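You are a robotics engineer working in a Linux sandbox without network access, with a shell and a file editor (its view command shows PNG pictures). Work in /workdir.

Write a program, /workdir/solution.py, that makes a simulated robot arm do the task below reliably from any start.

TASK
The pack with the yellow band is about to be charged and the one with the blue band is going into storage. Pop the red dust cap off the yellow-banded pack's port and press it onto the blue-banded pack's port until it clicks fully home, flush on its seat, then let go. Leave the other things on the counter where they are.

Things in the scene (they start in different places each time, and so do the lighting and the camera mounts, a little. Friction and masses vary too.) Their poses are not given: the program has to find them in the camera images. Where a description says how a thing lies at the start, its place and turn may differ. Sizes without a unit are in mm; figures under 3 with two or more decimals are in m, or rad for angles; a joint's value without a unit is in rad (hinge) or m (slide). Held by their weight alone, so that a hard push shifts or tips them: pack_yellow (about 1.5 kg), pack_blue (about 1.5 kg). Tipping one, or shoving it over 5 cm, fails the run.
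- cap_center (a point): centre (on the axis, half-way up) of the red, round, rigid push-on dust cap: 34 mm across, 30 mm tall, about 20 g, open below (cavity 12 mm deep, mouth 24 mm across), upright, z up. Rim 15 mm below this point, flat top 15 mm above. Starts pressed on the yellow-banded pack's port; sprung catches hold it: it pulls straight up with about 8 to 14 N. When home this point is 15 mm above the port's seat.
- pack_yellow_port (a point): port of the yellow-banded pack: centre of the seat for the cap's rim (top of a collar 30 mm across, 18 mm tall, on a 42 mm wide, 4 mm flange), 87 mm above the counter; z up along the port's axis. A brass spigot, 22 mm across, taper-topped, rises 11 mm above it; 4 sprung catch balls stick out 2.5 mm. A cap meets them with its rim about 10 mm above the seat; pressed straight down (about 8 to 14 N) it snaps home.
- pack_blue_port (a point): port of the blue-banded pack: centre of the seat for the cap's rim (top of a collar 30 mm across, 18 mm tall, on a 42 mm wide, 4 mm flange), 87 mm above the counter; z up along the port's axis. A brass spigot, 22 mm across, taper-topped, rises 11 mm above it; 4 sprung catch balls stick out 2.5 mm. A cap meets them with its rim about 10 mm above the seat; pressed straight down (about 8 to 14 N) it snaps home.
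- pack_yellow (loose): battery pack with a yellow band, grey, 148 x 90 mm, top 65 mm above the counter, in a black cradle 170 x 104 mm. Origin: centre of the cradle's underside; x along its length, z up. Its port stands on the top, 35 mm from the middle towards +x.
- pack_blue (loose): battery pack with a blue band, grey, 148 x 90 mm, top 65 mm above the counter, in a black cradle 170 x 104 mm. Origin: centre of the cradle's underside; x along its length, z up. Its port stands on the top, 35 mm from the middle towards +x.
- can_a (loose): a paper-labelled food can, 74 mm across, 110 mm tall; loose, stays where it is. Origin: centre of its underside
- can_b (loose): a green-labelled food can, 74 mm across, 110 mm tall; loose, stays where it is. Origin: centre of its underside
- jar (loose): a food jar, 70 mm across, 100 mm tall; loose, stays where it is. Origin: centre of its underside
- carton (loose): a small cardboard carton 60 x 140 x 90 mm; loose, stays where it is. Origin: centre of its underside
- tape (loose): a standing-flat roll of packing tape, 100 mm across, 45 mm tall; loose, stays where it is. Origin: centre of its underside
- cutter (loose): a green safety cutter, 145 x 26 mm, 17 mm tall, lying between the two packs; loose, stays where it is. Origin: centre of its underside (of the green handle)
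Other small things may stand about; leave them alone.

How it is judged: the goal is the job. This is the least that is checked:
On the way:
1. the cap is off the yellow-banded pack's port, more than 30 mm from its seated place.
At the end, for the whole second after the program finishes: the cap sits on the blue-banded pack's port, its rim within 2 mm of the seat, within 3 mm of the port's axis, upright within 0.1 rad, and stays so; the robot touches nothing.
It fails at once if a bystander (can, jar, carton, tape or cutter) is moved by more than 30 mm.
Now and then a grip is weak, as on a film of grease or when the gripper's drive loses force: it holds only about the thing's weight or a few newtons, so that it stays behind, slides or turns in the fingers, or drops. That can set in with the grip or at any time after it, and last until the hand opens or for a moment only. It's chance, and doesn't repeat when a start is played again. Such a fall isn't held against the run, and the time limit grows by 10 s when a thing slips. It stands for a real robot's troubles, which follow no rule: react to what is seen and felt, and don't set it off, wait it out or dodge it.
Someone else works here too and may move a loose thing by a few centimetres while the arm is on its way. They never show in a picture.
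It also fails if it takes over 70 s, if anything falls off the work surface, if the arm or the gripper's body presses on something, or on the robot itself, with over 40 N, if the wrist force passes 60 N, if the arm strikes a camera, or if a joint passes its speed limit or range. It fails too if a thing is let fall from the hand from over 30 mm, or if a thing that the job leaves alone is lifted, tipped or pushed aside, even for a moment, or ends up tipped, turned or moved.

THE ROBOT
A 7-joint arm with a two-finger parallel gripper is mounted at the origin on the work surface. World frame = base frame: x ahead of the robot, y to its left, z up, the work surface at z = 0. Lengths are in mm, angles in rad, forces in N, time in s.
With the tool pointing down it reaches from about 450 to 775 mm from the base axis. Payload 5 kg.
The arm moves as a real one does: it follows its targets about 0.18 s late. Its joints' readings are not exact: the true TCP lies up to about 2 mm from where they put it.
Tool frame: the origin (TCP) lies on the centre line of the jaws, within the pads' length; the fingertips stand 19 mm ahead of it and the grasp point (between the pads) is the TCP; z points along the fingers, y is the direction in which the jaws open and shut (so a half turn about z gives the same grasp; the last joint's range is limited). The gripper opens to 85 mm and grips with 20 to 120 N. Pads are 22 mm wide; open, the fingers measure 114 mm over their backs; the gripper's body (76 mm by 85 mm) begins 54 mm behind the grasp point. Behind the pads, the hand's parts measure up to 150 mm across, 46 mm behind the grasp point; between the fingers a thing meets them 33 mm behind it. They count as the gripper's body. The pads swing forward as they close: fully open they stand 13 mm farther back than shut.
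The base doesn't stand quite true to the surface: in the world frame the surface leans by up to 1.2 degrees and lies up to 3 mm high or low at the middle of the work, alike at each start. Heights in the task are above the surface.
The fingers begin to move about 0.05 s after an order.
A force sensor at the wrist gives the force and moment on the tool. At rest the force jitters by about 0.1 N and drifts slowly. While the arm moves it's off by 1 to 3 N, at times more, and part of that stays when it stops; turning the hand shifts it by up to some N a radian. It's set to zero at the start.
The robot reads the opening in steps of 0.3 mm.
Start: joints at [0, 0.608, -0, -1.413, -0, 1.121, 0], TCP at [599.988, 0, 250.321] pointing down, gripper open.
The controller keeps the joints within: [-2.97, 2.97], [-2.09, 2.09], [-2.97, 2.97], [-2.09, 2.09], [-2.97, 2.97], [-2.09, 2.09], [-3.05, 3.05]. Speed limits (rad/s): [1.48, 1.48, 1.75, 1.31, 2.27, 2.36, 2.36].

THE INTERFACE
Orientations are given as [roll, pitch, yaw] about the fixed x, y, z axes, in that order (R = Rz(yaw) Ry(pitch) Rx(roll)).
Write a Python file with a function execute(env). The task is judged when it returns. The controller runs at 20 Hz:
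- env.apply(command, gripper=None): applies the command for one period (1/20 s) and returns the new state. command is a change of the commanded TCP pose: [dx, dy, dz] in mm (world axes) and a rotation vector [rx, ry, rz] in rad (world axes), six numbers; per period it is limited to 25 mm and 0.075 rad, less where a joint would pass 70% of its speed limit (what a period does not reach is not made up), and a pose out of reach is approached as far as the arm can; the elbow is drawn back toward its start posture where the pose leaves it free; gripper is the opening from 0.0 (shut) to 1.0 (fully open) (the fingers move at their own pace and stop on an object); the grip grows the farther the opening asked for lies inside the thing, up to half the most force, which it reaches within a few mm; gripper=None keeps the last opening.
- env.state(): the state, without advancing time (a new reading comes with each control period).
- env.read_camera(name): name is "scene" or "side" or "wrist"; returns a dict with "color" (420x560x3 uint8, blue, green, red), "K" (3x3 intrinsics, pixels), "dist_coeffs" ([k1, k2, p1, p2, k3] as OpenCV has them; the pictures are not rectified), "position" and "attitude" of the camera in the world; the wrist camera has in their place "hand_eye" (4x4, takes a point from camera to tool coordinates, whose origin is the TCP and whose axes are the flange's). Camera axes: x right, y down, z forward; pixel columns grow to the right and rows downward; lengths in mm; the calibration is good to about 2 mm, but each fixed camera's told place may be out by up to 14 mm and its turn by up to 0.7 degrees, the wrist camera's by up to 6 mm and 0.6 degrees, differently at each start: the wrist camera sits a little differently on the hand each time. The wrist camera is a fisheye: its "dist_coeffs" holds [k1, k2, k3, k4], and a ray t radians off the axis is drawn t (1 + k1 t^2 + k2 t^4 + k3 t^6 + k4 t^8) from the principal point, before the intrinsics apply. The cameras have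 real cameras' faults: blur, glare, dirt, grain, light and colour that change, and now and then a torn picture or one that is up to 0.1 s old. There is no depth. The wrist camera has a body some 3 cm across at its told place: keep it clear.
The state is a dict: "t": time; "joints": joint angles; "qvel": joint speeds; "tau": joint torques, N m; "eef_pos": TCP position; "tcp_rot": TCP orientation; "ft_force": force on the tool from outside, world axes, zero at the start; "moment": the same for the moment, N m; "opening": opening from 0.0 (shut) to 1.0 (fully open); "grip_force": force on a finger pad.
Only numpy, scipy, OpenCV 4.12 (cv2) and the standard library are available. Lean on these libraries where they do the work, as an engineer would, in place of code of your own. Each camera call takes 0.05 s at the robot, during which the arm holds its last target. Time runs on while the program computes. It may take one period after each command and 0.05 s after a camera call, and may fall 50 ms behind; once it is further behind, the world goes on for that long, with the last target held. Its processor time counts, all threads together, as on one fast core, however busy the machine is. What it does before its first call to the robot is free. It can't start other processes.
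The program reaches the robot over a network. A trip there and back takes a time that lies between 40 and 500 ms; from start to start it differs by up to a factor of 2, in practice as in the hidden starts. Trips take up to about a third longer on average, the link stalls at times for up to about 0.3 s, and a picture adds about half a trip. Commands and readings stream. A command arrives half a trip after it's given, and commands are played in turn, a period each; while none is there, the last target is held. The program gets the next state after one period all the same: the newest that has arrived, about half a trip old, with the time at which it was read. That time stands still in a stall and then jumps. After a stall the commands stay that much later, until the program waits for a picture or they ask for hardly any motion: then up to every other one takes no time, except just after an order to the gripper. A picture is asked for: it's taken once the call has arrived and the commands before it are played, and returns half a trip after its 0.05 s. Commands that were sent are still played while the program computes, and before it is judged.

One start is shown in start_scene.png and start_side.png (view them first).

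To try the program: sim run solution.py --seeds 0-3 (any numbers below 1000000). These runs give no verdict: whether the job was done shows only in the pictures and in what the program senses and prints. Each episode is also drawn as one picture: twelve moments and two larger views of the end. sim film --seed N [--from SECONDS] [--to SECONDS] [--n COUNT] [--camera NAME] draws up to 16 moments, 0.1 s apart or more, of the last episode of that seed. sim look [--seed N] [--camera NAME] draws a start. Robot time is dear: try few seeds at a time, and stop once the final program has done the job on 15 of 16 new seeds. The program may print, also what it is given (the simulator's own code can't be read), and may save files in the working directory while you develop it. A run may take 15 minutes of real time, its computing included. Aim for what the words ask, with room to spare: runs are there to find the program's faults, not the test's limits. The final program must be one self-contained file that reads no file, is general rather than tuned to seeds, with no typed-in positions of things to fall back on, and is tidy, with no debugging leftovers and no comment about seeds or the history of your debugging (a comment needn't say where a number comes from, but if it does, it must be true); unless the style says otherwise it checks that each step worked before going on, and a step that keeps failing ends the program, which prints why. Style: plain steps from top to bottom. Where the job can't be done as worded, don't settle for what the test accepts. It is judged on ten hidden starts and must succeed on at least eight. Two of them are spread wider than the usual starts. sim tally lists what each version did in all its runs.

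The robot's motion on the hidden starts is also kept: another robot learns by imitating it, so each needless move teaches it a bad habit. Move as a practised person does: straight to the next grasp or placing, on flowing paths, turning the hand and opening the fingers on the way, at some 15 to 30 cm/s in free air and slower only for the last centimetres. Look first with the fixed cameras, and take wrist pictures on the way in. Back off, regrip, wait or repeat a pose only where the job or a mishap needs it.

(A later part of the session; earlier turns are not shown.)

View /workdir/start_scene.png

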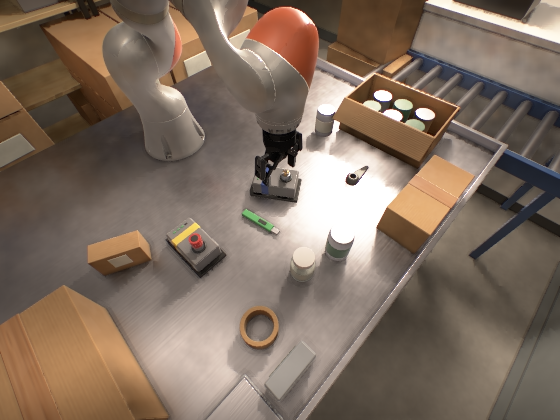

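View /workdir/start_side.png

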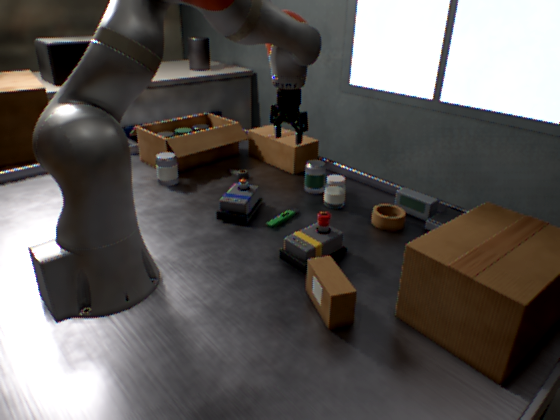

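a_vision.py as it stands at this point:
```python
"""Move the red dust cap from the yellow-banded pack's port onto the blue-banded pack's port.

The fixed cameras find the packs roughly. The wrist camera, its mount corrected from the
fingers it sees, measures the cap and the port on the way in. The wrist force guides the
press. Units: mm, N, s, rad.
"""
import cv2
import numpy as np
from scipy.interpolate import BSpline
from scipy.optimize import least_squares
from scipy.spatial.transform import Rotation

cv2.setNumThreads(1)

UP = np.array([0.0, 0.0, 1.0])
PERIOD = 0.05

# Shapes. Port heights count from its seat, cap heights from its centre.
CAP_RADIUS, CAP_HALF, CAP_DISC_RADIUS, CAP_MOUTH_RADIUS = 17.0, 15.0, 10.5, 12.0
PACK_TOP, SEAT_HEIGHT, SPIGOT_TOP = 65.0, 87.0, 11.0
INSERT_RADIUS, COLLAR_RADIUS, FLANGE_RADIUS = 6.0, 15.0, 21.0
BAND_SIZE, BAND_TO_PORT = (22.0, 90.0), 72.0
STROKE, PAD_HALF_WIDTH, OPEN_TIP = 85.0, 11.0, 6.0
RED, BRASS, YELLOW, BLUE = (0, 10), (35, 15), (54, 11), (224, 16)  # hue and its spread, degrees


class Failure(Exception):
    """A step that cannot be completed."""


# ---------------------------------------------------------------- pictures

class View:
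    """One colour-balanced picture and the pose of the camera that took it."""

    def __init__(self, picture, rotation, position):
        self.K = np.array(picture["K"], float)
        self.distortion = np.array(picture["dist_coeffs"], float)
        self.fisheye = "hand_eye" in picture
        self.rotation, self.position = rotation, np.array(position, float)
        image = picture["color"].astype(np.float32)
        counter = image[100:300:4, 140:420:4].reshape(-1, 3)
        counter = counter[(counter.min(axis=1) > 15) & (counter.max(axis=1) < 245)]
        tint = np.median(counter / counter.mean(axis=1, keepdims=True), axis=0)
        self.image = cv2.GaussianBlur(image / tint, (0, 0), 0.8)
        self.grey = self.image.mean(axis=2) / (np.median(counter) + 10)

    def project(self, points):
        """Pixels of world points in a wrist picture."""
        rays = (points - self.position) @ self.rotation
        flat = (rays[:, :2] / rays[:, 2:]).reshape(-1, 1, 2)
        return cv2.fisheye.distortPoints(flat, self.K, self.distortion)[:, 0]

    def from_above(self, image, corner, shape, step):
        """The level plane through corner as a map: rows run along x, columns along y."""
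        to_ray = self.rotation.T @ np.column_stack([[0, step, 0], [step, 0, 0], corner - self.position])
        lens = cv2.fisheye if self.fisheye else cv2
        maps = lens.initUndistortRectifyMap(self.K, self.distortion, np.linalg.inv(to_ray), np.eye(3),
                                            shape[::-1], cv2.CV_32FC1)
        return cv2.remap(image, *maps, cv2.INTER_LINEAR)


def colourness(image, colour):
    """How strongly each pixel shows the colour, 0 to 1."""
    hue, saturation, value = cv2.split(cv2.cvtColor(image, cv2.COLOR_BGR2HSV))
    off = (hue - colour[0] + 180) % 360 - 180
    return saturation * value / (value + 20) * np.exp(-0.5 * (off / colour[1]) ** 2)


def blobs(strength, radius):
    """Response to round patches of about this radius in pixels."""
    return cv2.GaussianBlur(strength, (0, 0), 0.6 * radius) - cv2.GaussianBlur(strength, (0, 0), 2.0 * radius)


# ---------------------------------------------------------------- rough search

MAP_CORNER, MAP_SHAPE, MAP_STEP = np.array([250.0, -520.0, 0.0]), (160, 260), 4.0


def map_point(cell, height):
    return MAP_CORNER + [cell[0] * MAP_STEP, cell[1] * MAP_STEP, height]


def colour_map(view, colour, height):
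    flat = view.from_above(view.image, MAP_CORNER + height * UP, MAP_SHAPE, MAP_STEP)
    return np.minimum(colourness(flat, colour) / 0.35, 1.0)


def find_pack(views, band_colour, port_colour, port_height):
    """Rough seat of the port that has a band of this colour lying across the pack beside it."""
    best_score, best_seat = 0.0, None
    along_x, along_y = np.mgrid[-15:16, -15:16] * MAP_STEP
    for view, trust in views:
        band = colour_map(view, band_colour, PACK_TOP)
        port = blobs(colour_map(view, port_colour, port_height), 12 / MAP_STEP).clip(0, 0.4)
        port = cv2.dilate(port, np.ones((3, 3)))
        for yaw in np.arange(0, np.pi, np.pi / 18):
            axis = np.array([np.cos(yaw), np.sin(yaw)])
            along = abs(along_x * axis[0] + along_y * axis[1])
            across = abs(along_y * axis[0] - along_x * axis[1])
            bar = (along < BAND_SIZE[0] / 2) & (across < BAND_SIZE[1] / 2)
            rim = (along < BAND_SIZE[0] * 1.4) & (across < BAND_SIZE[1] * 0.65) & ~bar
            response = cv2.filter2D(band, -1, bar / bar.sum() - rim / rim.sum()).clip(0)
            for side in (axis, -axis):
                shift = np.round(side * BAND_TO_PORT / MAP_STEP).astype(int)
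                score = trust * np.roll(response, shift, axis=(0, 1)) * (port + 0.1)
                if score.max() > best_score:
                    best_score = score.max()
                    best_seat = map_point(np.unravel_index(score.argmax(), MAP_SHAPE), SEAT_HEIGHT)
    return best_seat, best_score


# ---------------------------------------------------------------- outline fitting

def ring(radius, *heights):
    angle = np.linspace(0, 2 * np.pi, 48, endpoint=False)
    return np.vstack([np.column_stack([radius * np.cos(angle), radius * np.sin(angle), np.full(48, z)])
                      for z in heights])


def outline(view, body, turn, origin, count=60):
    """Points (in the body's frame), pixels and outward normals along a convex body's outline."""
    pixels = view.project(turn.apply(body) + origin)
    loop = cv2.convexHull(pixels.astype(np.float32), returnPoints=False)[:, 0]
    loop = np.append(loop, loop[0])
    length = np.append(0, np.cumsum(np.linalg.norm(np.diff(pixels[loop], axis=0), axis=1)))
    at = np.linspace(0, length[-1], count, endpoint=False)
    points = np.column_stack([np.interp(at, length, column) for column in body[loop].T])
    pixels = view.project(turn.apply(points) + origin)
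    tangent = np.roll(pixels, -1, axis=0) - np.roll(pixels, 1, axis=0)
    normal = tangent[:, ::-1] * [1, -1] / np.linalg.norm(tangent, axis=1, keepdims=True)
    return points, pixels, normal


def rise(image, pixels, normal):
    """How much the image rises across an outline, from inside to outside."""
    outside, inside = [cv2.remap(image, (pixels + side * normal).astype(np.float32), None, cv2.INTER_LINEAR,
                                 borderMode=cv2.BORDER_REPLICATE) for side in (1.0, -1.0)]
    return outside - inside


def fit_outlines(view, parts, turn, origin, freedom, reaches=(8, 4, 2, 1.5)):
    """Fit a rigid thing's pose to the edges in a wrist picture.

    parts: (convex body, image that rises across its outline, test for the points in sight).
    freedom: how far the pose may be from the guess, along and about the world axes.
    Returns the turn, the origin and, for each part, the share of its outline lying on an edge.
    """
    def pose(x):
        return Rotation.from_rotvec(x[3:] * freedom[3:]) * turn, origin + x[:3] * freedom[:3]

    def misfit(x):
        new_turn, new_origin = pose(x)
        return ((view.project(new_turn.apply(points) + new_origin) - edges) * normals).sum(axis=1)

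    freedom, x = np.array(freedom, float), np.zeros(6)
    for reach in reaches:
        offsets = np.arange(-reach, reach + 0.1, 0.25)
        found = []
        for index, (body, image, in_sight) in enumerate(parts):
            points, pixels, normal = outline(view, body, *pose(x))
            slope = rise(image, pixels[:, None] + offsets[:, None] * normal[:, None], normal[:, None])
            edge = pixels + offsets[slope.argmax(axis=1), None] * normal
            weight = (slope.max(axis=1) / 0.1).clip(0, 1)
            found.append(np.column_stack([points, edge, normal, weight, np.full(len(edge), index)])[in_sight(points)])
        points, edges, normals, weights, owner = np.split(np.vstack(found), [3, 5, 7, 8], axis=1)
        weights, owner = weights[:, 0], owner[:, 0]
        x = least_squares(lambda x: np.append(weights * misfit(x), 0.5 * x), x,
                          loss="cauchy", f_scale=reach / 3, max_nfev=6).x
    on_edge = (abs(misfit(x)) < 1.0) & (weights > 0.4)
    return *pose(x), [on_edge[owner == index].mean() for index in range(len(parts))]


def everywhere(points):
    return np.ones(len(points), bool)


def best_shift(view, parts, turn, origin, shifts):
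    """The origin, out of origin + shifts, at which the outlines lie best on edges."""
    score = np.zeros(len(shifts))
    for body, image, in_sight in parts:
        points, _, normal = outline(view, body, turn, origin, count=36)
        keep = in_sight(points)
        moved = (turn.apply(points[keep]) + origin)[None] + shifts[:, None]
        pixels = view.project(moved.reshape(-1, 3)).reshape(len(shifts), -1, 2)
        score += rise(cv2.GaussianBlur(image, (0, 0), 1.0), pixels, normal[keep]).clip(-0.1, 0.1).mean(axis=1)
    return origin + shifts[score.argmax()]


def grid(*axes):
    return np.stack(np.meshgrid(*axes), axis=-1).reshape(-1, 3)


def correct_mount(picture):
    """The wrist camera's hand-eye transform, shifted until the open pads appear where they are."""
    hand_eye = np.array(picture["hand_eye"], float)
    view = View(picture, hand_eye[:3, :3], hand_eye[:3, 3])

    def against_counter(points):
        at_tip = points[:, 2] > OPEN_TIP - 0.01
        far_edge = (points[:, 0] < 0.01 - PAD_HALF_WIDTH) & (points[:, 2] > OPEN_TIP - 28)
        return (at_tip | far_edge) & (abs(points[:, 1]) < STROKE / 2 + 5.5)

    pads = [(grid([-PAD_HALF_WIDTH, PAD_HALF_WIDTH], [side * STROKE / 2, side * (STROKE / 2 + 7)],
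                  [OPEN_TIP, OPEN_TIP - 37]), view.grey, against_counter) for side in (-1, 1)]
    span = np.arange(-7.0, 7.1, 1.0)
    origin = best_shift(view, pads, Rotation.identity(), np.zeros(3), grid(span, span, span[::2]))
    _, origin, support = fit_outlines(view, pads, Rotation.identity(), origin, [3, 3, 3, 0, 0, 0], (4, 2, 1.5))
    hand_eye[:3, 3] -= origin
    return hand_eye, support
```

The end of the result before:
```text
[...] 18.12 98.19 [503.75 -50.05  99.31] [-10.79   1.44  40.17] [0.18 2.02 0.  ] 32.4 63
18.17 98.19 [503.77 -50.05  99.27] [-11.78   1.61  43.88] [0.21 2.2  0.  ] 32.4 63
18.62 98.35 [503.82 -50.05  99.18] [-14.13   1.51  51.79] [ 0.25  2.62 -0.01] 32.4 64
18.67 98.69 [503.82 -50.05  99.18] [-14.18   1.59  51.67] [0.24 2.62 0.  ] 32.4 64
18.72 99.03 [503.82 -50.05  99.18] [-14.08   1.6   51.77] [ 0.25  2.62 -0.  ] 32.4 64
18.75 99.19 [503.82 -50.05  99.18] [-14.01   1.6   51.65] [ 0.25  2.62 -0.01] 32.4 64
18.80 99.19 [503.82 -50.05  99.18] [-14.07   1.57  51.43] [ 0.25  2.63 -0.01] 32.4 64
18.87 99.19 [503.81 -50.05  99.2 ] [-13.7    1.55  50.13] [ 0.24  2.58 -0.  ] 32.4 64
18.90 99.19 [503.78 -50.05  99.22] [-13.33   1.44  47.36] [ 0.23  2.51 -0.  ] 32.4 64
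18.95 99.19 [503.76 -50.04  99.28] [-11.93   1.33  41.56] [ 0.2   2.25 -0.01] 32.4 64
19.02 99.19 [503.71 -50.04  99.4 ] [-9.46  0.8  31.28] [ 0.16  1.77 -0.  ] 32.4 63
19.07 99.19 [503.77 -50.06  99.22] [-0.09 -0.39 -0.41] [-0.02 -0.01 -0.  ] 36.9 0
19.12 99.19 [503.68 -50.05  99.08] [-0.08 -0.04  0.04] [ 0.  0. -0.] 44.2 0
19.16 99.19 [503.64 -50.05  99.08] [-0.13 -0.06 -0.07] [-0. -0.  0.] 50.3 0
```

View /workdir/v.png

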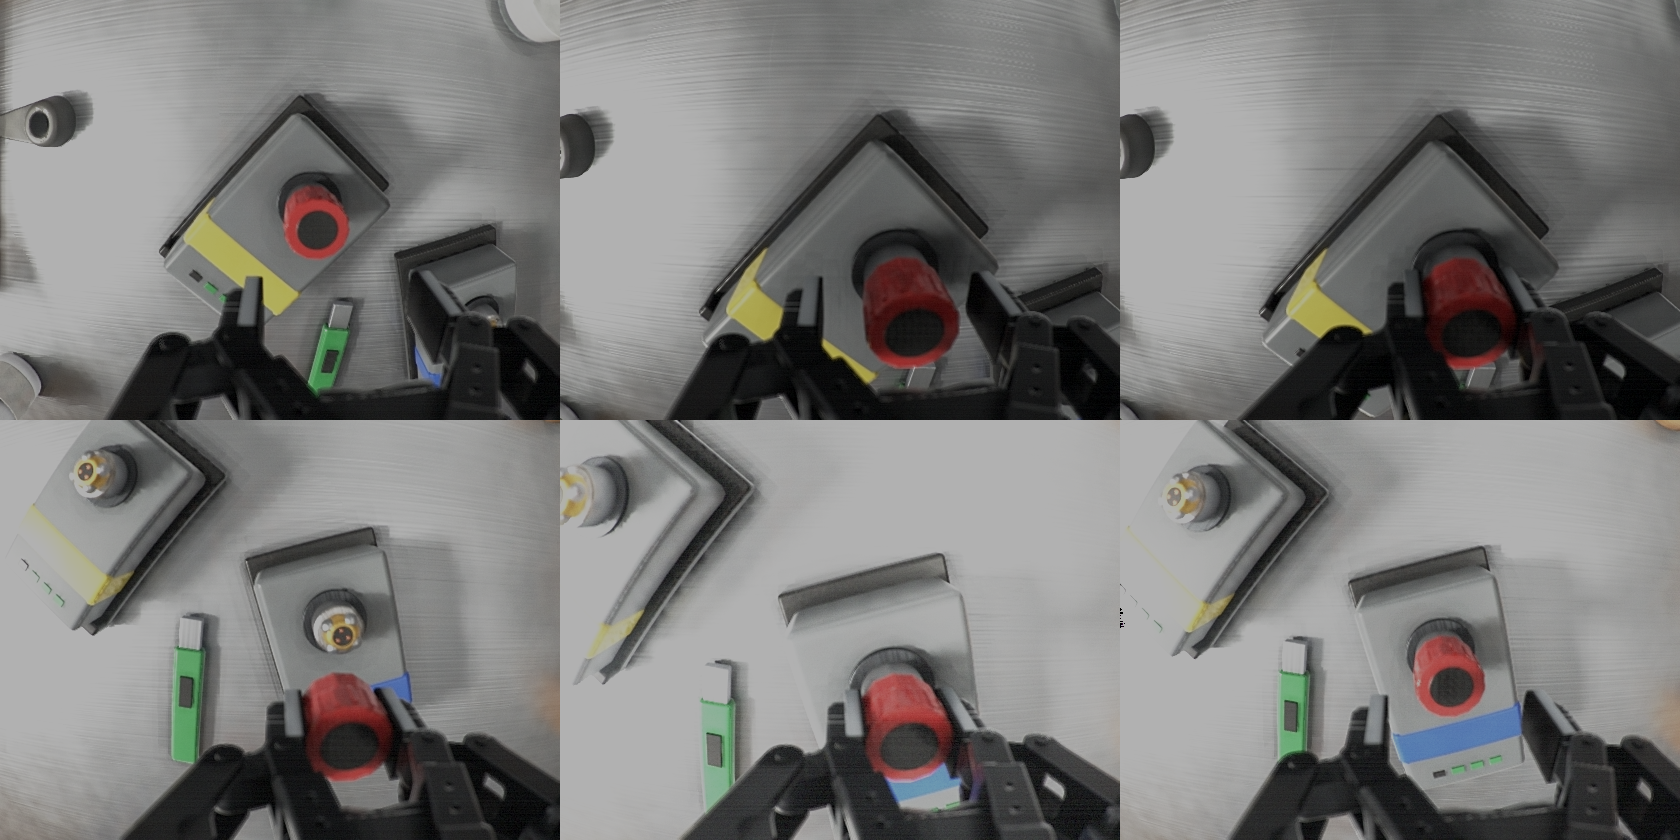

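```bash
cd /workdir; cat a_vision.py b_find.py > lib.py; cat > t3.py <<'E'
from lib import *
import pickle
np.set_printoptions(suppress=True,precision=2)
log,pics,n=pickle.load(open('data/p3_0.pkl','rb'))
H,_=correct_mount(pics[0][1])
def V(p,s):
    R=Rotation.from_euler('xyz',s['tcp_rot']).as_matrix();return View(p,R@H[:3,:3],s['eef_pos']+R@H[:3,3])
out=[]
for t,p,s in pics[2:]:
    v=V(p,s); g={'cap':[600,98,95],'end':[503,-50,97]}.get(t,s['eef_pos']-[0,0,2])
    c,su=measure_cap(v,np.array(g,float),40); red=redness(v)
    r=[fit_outlines(v,[pt],UPRIGHT,c,[5,5,10,0,0,0],(4,2,1.5))[1] for pt in [(CAP_BODY,-red,everywhere),(CAP_DISC,red,everywhere)]]
    print(t,c,c-s['eef_pos'],np.array(su),r[0]-s['eef_pos'],r[1]-s['eef_pos'])
    im=cv2.resize(p['color'],None,fx=5,fy=5,interpolation=cv2.INTER_CUBIC)
    for b in (CAP_BODY,CAP_DISC,FLANGE-15*UP):
        for q in outline(v,b,UPRIGHT,c)[1]: cv2.circle(im,tuple(np.round(q*5+2).astype(int)),2,(0,255,0),-1)
    u=(v.project(c[None])[0]*5).astype(int); out.append(im[u[1]-380:u[1]+320,u[0]-320:u[0]+320])
cv2.imwrite('v.png',np.vstack([np.hstack(out[:3]),np.hstack(out[3:])]))
E
python3 t3.py
```

View /workdir/v.png

```text
cap [600.47  97.81  91.18] [ 11.47   5.89 -75.88] [0.67 0.63] [ 12.42   6.06 -73.77] [  8.31   4.68 -84.26]
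atcap [600.28  96.45  92.37] [-0.3  -1.43 -1.15] [0.5  0.95] [-0.23 -1.12 -1.01] [-0.85 -1.64 -1.82]
held [600.27  97.51  92.8 ] [-0.39 -0.34 -0.78] [0.45 0.97] [-0.11 -0.97 -0.94] [-0.61 -0.31 -1.07]
port [488.5  -40.31 161.4 ] [-0.58 -0.41 -5.59] [0.53 0.95] [-1.12 -0.94 -6.72] [-0.19 -0.22 -5.03]
pressed [503.83 -50.25  94.83] [ 0.01 -0.19 -4.35] [0.53 0.85] [ 0.18 -0.79 -4.42] [ 0.36  0.08 -3.94]
end [502.39 -50.14  91.48] [ -1.24  -0.08 -57.58] [0.7  0.82] [ -0.43   0.38 -56.14] [ -3.1   -0.84 -61.03]
```

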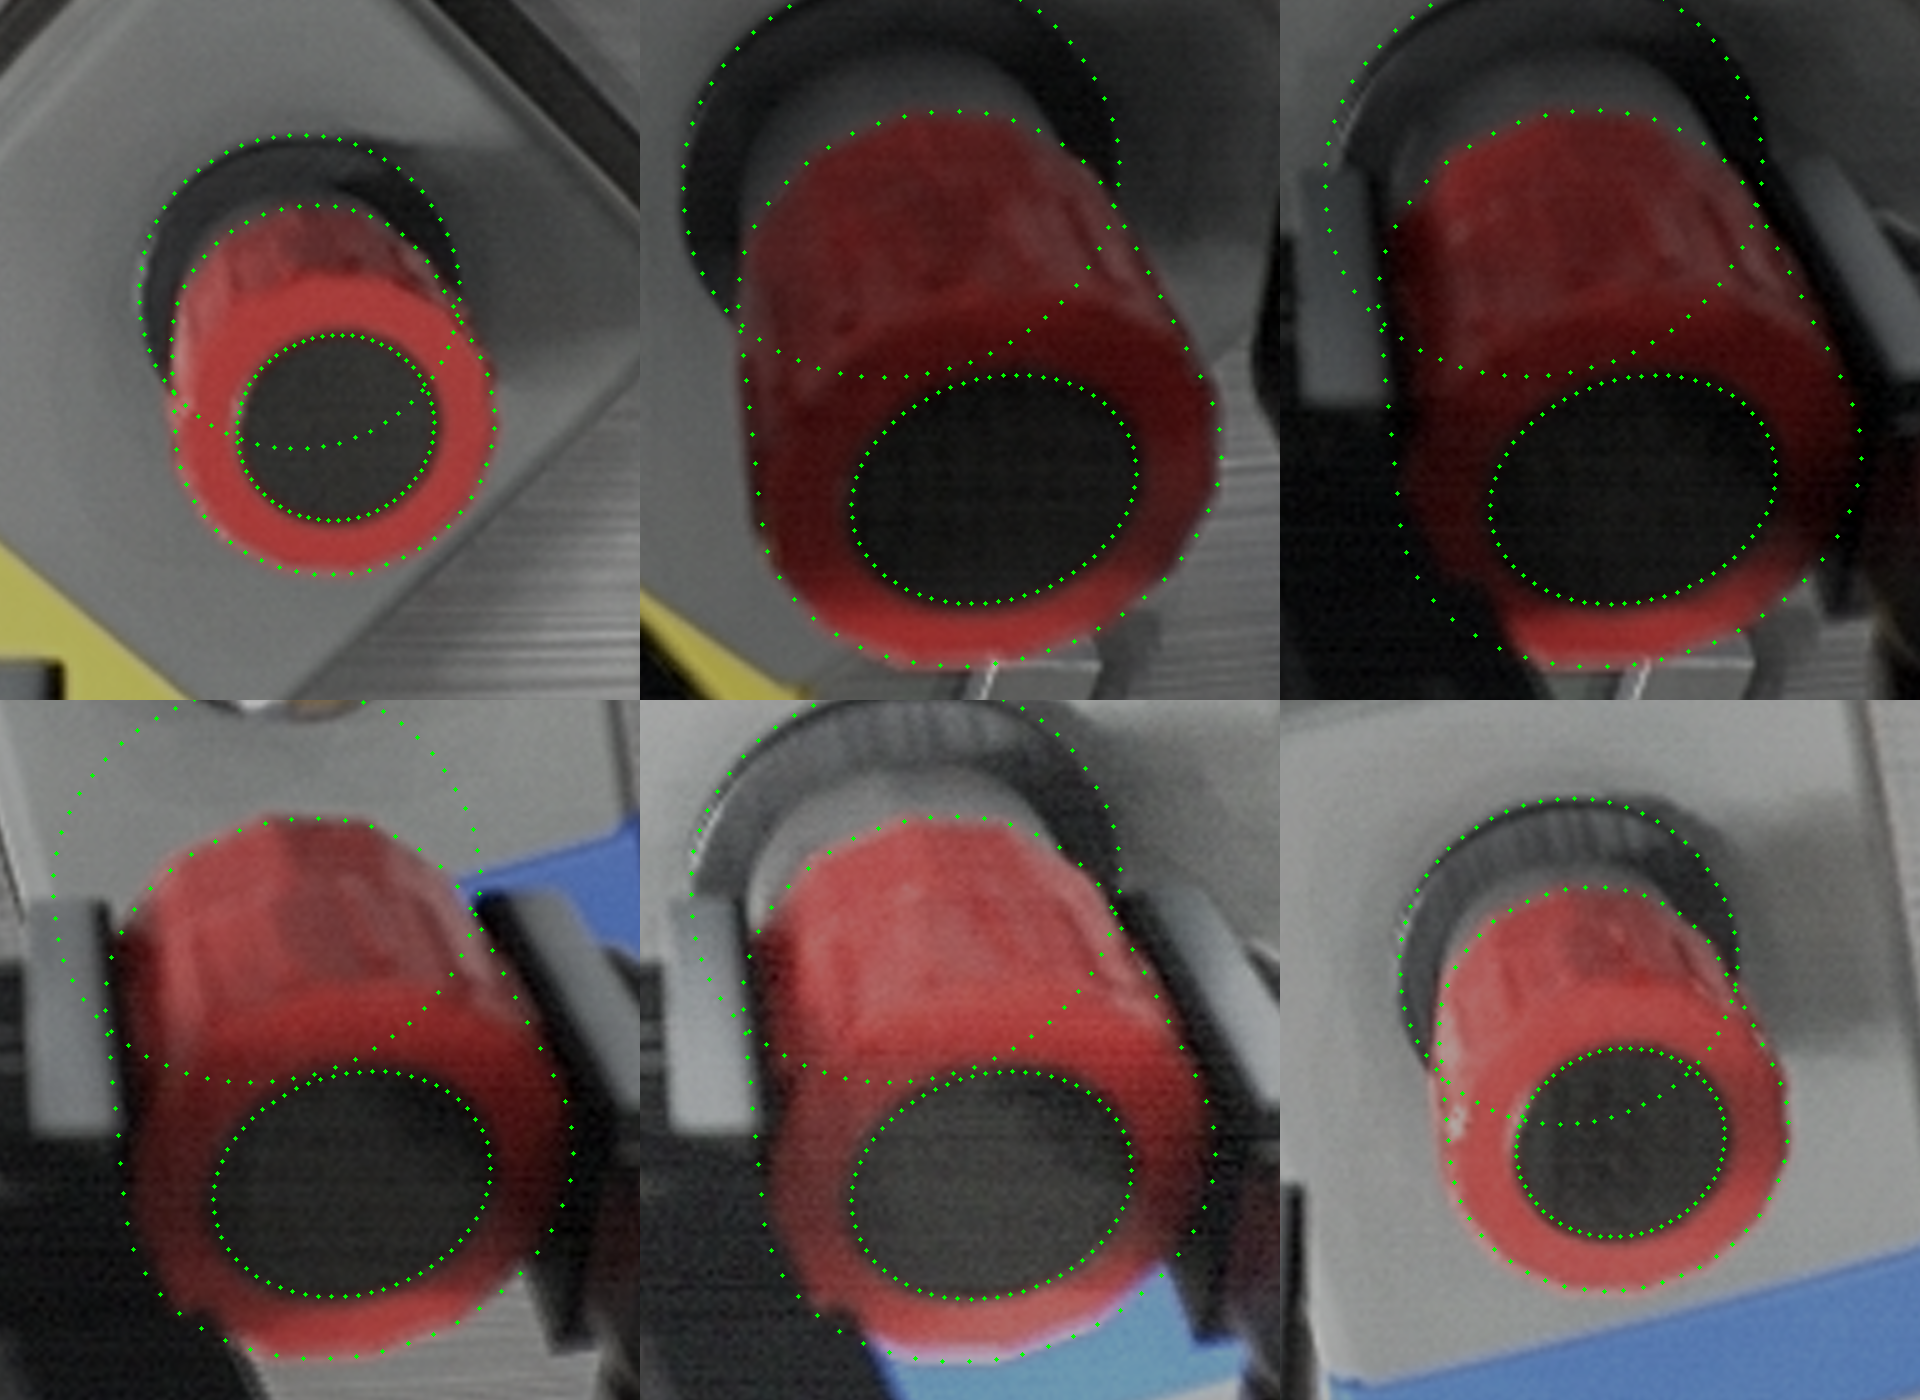

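```bash
cd /workdir; sim film --seed 0 --from 6 --to 10.5 --n 16 --camera wrist; sim tally; python3 -c "
import pickle,numpy as np
np.set_printoptions(suppress=True,precision=2)
log,pics,n=pickle.load(open('data/p3_0.pkl','rb'))
for c,s in log[n[1]:n[2]:2]: print('%.2f'%s['t'],s['eef_pos'],s['ft_force'],'%.1f %.0f'%(s['opening']*85,s['grip_force']))"; ls pics
```

```text
picture: /workdir/pics/part_1_0.png
version 1, probe.py: 2 runs, on seeds 0-1; peak wrist force 0 N, highest fall 0 mm, largest shift of a thing to be left alone 0 mm
version 2, probe2.py: 1 runs, on seeds 0; peak wrist force 1 N, highest fall 0 mm, largest shift of a thing to be left alone 0 mm
version 3, probe3.py: 1 runs, on seeds 0; peak wrist force 61 N, highest fall 0 mm, largest shift of a thing to be left alone 0 mm
version 4, probe3.py: 1 runs, on seeds 0; peak wrist force 54 N, highest fall 0 mm, largest shift of a thing to be left alone 0 mm
The program as it stands hasn't run.
7.75 [600.59  97.88 116.55] [-0.29  0.42 -0.52] 32.4 61
7.86 [600.59  97.88 118.56] [0.35 0.16 0.07] 32.4 61
7.96 [600.6   97.88 119.97] [-0.23  0.14 -0.56] 32.4 61
8.07 [600.54  97.88 121.64] [-0.26  0.6  -1.03] 32.4 61
8.15 [600.5   97.87 124.87] [-0.83 -0.23 -1.15] 32.4 61
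8.25 [600.55  97.87 130.8 ] [-0.15 -0.53 -0.89] 32.4 61
8.36 [600.59  97.88 139.43] [-0.36 -1.2  -0.49] 32.4 61
8.47 [600.68  97.89 148.1 ] [-0.5  -0.13  0.1 ] 32.4 61
8.57 [600.56  97.66 153.09] [ 0.38  0.39 -0.2 ] 32.4 61
8.66 [599.4   96.43 155.14] [ 0.06 -0.21 -0.74] 32.4 61
8.75 [596.78  93.2  156.21] [ 1.15  1.15 -0.33] 32.4 61
8.86 [591.61  86.73 157.07] [-0.39  0.28 -1.21] 32.4 61
8.96 [585.51  79.12 157.77] [-0.13 -0.38 -0.51] 32.4 61
9.04 [579.08  71.07 158.43] [-0.21  0.26  0.28] 32.4 61
9.10 [573.95  64.64 158.95] [-0.4   0.25 -0.73] 32.4 61
9.27 [557.3   43.83 160.58] [ 0.83  0.31 -0.16] 32.4 61
9.34 [549.24  33.8  161.36] [ 0.86  0.59 -0.55] 32.4 61
9.45 [537.45  19.18 162.49] [0.12 0.19 0.58] 32.7 45
9.55 [526.82   6.05 163.5 ] [ 0.    0.14 -0.91] 33.7 2
9.67 [515.31  -8.11 164.58] [-0.34 -1.4   0.77] 32.4 59
9.77 [507.13 -18.08 165.34] [-0.76  0.43 -0.09] 32.4 59
9.85 [501.19 -25.33 165.89] [-0.4  -0.12  0.23] 32.4 59
9.97 [494.69 -33.23 166.49] [-1.83 -0.27 -1.09] 32.4 59
10.48 [489.02 -39.96 166.99] [ 0.21  0.19 -0.36] 32.4 59
10.62 [489.   -39.99 166.99] [ 0.02  0.2  -0.26] 32.4 59
10.68 [488.99 -40.   166.99] [ 0.18  0.27 -0.31] 32.4 59
10.81 [489.02 -40.02 166.89] [-0.14  0.05  0.16] 32.4 59
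10.92 [489.51 -40.32 165.34] [ 0.26  0.17 -0.01] 32.4 59
11.02 [490.69 -41.1  161.21] [-0.01 -0.13  0.45] 32.4 59
11.09 [492.01 -42.01 156.34] [-0.27 -0.63 -0.18] 32.4 59
11.22 [495.11 -44.1  145.29] [-0.2   0.48 -0.13] 32.4 59
11.32 [497.62 -45.86 136.1 ] [-1.32 -0.47 -0.61] 32.4 59
11.39 [499.23 -46.98 130.21] [-0.09 -0.05 -0.67] 32.4 59
11.52 [501.69 -48.7  121.16] [-0.05 -0.17 -1.27] 32.4 59
film_2_0.png
film_2_1.png
film_3_0.png
film_4_0.png
film_5_0.png
look_1.png
look_2.png
part_0_0.png
part_1_0.png
```

```bash
cd /workdir; cat > b_find.py <<'E'


# ---------------------------------------------------------------- close measurement

UPRIGHT = Rotation.identity()
CAP_BODY = ring(CAP_RADIUS - 0.3, -CAP_HALF, CAP_HALF)  # the wall is faceted
CAP_DISC = ring(CAP_DISC_RADIUS, CAP_HALF)
FLANGE = ring(FLANGE_RADIUS, -22, -18)
INSERT = ring(INSERT_RADIUS, SPIGOT_TOP)


def cap_parts(view):
    """The cap's red outline and the dark disc on its top."""
    blue, green, red = cv2.split(view.image)
    excess = (red - green - 0.7 * (green - blue).clip(0)).clip(0)
    nearby = cv2.blur(cv2.dilate(excess, np.ones((11, 11))), (7, 7))
    redness = 0.7 * excess / (nearby + 10)
    return [(CAP_BODY, -redness, everywhere), (CAP_DISC, redness, everywhere)]


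def red_spot(view, guess, search):
    """Where the level plane through guess looks most like the cap, and how much so."""
    corner = guess - [search, search, 0]
    flat = view.from_above(colourness(view.image, RED), corner, (search, search), 2.0)
    response = blobs(np.minimum(flat / 0.35, 1.0), CAP_RADIUS / 2.0)
    return corner + 2.0 * np.append(np.unravel_index(response.argmax(), response.shape), 0), response.max()


def measure_cap(view, guess, search=90):
    """Centre of the upright cap near guess, or None."""
    centre, _ = red_spot(view, guess, search)
    parts = cap_parts(view)
    span = np.arange(-12, 12.1, 1.5)
    centre = best_shift(view, parts, UPRIGHT, centre, grid(span, span, [0]))
    _, centre, support = fit_outlines(view, parts, UPRIGHT, centre, [5, 5, 5, 0, 0, 0])
    DBG('cap', centre, support)
    return centre if support[0] > 0.35 and support[1] > 0.6 else None


def measure_held_cap(view, hand, expected):
    """Centre and turn of the cap in the fingers, where it may have slid or turned, or None."""
    parts = cap_parts(view)
    shifts = grid(np.arange(-10, 10.1, 1.0), [0], np.arange(-28, 12.1, 1.5))
    centre = best_shift(view, parts, UPRIGHT, expected, shifts)
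    turn, turned_centre, support = fit_outlines(view, parts, UPRIGHT, centre, [4, 1, 4, 0, 0.2, 0])
    DBG('held free', turned_centre - hand, turn.as_rotvec(), support)
    if turn.magnitude() < 0.12:
        turn, turned_centre, support = fit_outlines(view, parts, UPRIGHT, centre, [4, 1, 4, 0, 0, 0])
    DBG('held', turned_centre - hand, support)
    return (turned_centre, turn) if support[1] > 0.5 else None


def measure_port(view, guess, search=70):
    """Seat of the bare port near guess, or None."""
    parts = [(INSERT, view.grey, everywhere), (FLANGE, view.grey, everywhere)]
    span = np.arange(-search, search + 0.1, 1.5)
    seat = best_shift(view, parts, UPRIGHT, guess, grid(span, span, [0]))
    _, seat, support = fit_outlines(view, parts, UPRIGHT, seat, [5, 5, 5, 0, 0, 0], (4, 3, 2, 1.5))
    DBG('port', seat, support)
    return seat if support[0] > 0.6 and support[1] > 0.3 else None
E
cat > c_arm.py <<'E'


# ---------------------------------------------------------------- the arm

HAND_DOWN = Rotation.from_euler("x", np.pi)
SPEED, ACCELERATION, TURN_SPEED = 300.0, 1100.0, 1.1
OPEN, SHUT = 64.0, 22.0


class Arm:
    """Streams smooth paths to the robot and keeps track of the commanded pose."""

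    def __init__(self, env):
        self.env = env
        self.hand_eye = None
        self.sync()

    def sync(self):
        self.state = self.env.state()
        self.target = self.position.copy()
        self.turn = Rotation.from_euler("xyz", self.state["tcp_rot"])

    @property
    def position(self):
        return np.array(self.state["eef_pos"], float)

    @property
    def force(self):
        return np.array(self.state["ft_force"], float)

    @property
    def opening(self):
        return self.state["opening"] * STROKE

    def step(self, target=None, turn=None, opening=None):
        target = self.target if target is None else target
        turn = self.turn if turn is None else turn
        command = np.append(target - self.target, (turn * self.turn.inv()).as_rotvec())
        self.state = self.env.apply(command, None if opening is None else opening / STROKE)
        self.target, self.turn = np.array(target, float), turn

    def move(self, *corners, turn=None, opening=None, speed=SPEED, end_speed=0.0, stop=None):
        """Flow past the corners to the last of them. Returns False if stop() ended the move."""
        controls = np.array([self.target, *corners], float)
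        degree = min(2, len(corners))
        knots = np.r_[[0] * degree, np.linspace(0, 1, len(controls) - degree + 1), [1] * degree]
        path = BSpline(knots, controls, degree)(np.linspace(0, 1, 200))
        along = np.append(0, np.cumsum(np.linalg.norm(np.diff(path, axis=0), axis=1)))
        start = self.turn
        swing = ((start if turn is None else turn) * start.inv()).as_rotvec()
        duration = max(1.5 * along[-1] / speed, np.sqrt(6 * along[-1] / ACCELERATION),
                       1.5 * np.linalg.norm(swing) / TURN_SPEED, PERIOD)
        run_out = min(end_speed * duration / (along[-1] + 1e-6), 1.0)
        for time in np.linspace(0, 1, int(np.ceil(duration / PERIOD)) + 1)[1:]:
            share = time ** 2 * (3 - 2 * time + run_out * (time - 1))
            point = [np.interp(share * along[-1], along, column) for column in path.T]
            self.step(point, Rotation.from_rotvec(share * swing) * start, opening)
            if stop and stop():
                return False
        return True

    def wait(self, done, seconds, opening=None):
        """Hold the target until done(). Returns whether that came in time."""
        for _ in range(round(seconds / PERIOD)):
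            self.step(opening=opening)
            if done():
                return True
        return False

    def settle(self, within):
        return self.wait(lambda: np.linalg.norm(self.position - self.target) < within, 1.0)

    def fixed_view(self, name):
        picture = self.env.read_camera(name)
        return View(picture, Rotation.from_euler("xyz", picture["attitude"]).as_matrix(), picture["position"])

    def wrist_view(self):
        """A wrist picture, taken once the arm has all but come to rest."""
        self.settle(2.0)
        picture = self.env.read_camera("wrist")
        self.sync()
        if self.hand_eye is None:
            self.hand_eye, support = correct_mount(picture)
            DBG('mount', self.hand_eye[:3, 3], support)
        hand = self.turn.as_matrix()
        return View(picture, hand @ self.hand_eye[:3, :3], self.position + hand @ self.hand_eye[:3, 3])

    def holds_cap(self):
        return 27.0 < self.opening < 40.0
E
cat > d_main.py <<'E'


VIEW_OFFSET = np.array([-25.0, 0.0, 65.0])


def press(arm, home):
    unloaded = arm.force[2]
    touched, peak, clicked = False, 0.0, False
    for _ in range(200):
        push, height = arm.force[2] - unloaded, arm.position[2]
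        if not touched and push > 3:
            DBG('touch', height - 8.7 - home)
            touched, home = True, height - 8.7
        peak = max(peak, push) if not clicked else peak
        clicked = clicked or (peak > 5 and push < 0.4 * peak and height < home + 5)
        if (clicked and push > 5) or push > 24 or height < home - 5:
            break
        lead = np.clip(height - home - 0.5, 0.7, 3.5)
        arm.step(np.append(arm.target[:2], np.clip(height - lead, arm.target[2] - 0.5, arm.target[2])))
    DBG('press', clicked, peak, push, height - home)
    arm.step(np.append(arm.target[:2], height))
    return clicked and push > 5


def execute(env):
    arm = Arm(env)
    scene, side = arm.fixed_view("scene"), arm.fixed_view("side")
    views = [(scene, 0.95), (side, 0.5), (arm.wrist_view(), 1.0)]
    cap = find_pack(views, YELLOW, RED, 108)[0] + 15 * UP
    port = find_pack(views, BLUE, BRASS, 93)[0]
    DBG('rough', cap, port)
    arm.move(cap + VIEW_OFFSET, opening=OPEN, turn=HAND_DOWN)
    cap = measure_cap(arm.wrist_view(), cap)
    arm.move(cap + 40 * UP, cap - 2 * UP)
    arm.settle(8)
    arm.wait(lambda: arm.state["grip_force"] > 30, 1.2, SHUT)
    above = port + 15 * UP + VIEW_OFFSET
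    ok = arm.move(cap + 55 * UP, np.append(0.75 * cap[:2] + 0.25 * above[:2], above[2]), above, stop=lambda: not arm.holds_cap())
    view = arm.wrist_view()
    if arm.holds_cap():
        port = measure_port(view, port)
        centre, turn = measure_held_cap(view, arm.position, arm.position + 2 * UP)
        home = port + 15 * UP + arm.position - centre
        arm.move(home + 35 * UP, home + 16 * UP, end_speed=10, opening=LIGHT)
        arm.wait(lambda: arm.position[2] < home[2] + 19.5, 1)
        press(arm, home[2])
        EXTRA(arm)
        arm.wait(lambda: arm.opening > 36, 1.0, OPEN)
        arm.move(arm.target + 50 * UP)
        measure_cap(arm.wrist_view(), port + 15 * UP)
    else:
        DBG('LOST')
        arm.move(np.append(arm.target[:2], 220), opening=OPEN); arm.wrist_view(); arm.fixed_view('scene')
LIGHT=31.0
def EXTRA(arm):
    for o in (31.0, 32.0, 32.6):
        arm.wait(lambda: False, 0.6, o); DBG('grip', o, arm.state['grip_force'], arm.opening, arm.force)
    for i in range(80):
        arm.step(np.append(arm.target[:2], min(arm.target[2], arm.position[2] - 0.8)))
        if i % 5 == 0: DBG(arm.position[2], arm.force, arm.state['grip_force'])
        if arm.force[2] > 35: break
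    arm.step(arm.position + 0.5 * UP)
E
cat > z_rec.py <<'E'


import pickle as _pk, os as _os
np.set_printoptions(suppress=True, precision=2)
_R = dict(log=[], pics=[], dbg=[])
def DBG(*a):
    t = _R['log'][-1][2]['t'] if _R['log'] else 0
    print('%.1f' % t, *[np.round(np.array(x, float), 2) if isinstance(x, (list, np.ndarray, float)) else x for x in a])
class _Env:
    def __init__(s, e): s.e = e
    def state(s): return s.e.state()
    def apply(s, c, g=None):
        st = s.e.apply(c, g); _R['log'].append((np.array(c), g, st))
        if np.linalg.norm(st['ft_force']) > 35: _save()
        return st
    def read_camera(s, n):
        p = s.e.read_camera(n); _R['pics'].append((n, p, s.e.state())); _save(); return p
_name = 'data/r%03d.pkl' % len([f for f in _os.listdir('data') if f[0] == 'r'])
def _save(): _pk.dump(_R, open(_name, 'wb'))
_save()
_execute = execute
def execute(env):
    print(_name)
    try: _execute(_Env(env))
    finally: _save()
E
sed -i 's/17.0, 15.0, 10.5, 12.0/17.0, 15.0, 10.8, 12.0/' a_vision.py
cat a_vision.py b_find.py c_arm.py d_main.py z_rec.py > dev.py; sim run dev.py --seeds 1
```

```text
seed 1: ran (28.92 s, 0.53 s of it while the program computed)
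  peaks (forces smoothed over 0.04 s; joint_speed as a share of its limit): {'wrist_N': 28.87, 'joint_speed': 0.34}
  printed:
    data/r000.pkl
    0.9 mount [  79.77  -19.55 -122.3 ] [0.8 0.8]
    0.9 rough [ 586. -224.  102.] [590. 228.  87.]
    3.6 cap [ 569.05 -227.4    97.64] [0.92 1.  ]
    9.0 port [578.47 233.15  81.5 ] [0.9  0.58]
    9.0 held free [0.34 0.03 2.72] [0.   0.01 0.  ] [0.62 1.  ]
    9.0 held [0.41 0.03 2.7 ] [0.67 0.97]
    17.1 touch -11.82
    19.2 press True 9.21 7.37 0.41
    19.9 grip 31.0 56.24 32.13 [-0.81 -1.48  3.3 ]
    20.5 grip 32.0 50.78 32.13 [-0.46 -1.14  2.25]
    21.1 grip 32.6 27.19 32.66 [ 0.02 -0.36  0.66]
    21.2 82.42 [ 0.08 -0.32  0.72] 27.19
    21.4 82.42 [-0.07 -0.17  0.82] 27.19
    21.7 82.2 [-3.28 -1.43 14.22] 33.78
    21.9 82.15 [-4.61 -1.83 17.98] 35.69
    22.2 82.1 [-5.7  -2.33 22.56] 37.87
    22.4 82.08 [-6.58 -2.86 24.65] 38.93
    22.6 82.07 [-6.89 -2.8  25.71] 39.45
    22.9 82.05 [-7.07 -2.8  26.79] 40.0
    23.2 82.04 [-7.28 -2.81 27.22] 40.19
    23.3 82.05 [-7.56 -2.9  27.44] 40.3
    23.7 82.04 [-7.59 -2.94 27.82] 40.44
    23.9 82.04 [-7.48 -2.86 27.79] 40.46
    24.1 82.04 [-7.41 -2.94 27.96] 40.5
    24.4 82.04 [-7.28 -2.87 27.82] 40.51
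    24.7 82.04 [-7.42 -2.88 27.77] 40.52
    24.9 82.04 [-7.63 -2.8  27.84] 40.53
    26.8 cap [578.42 233.46  96.  ] [0.8 1. ]
seed 1 drawn, picture: /workdir/pics/film_6_1.png
1 run
```

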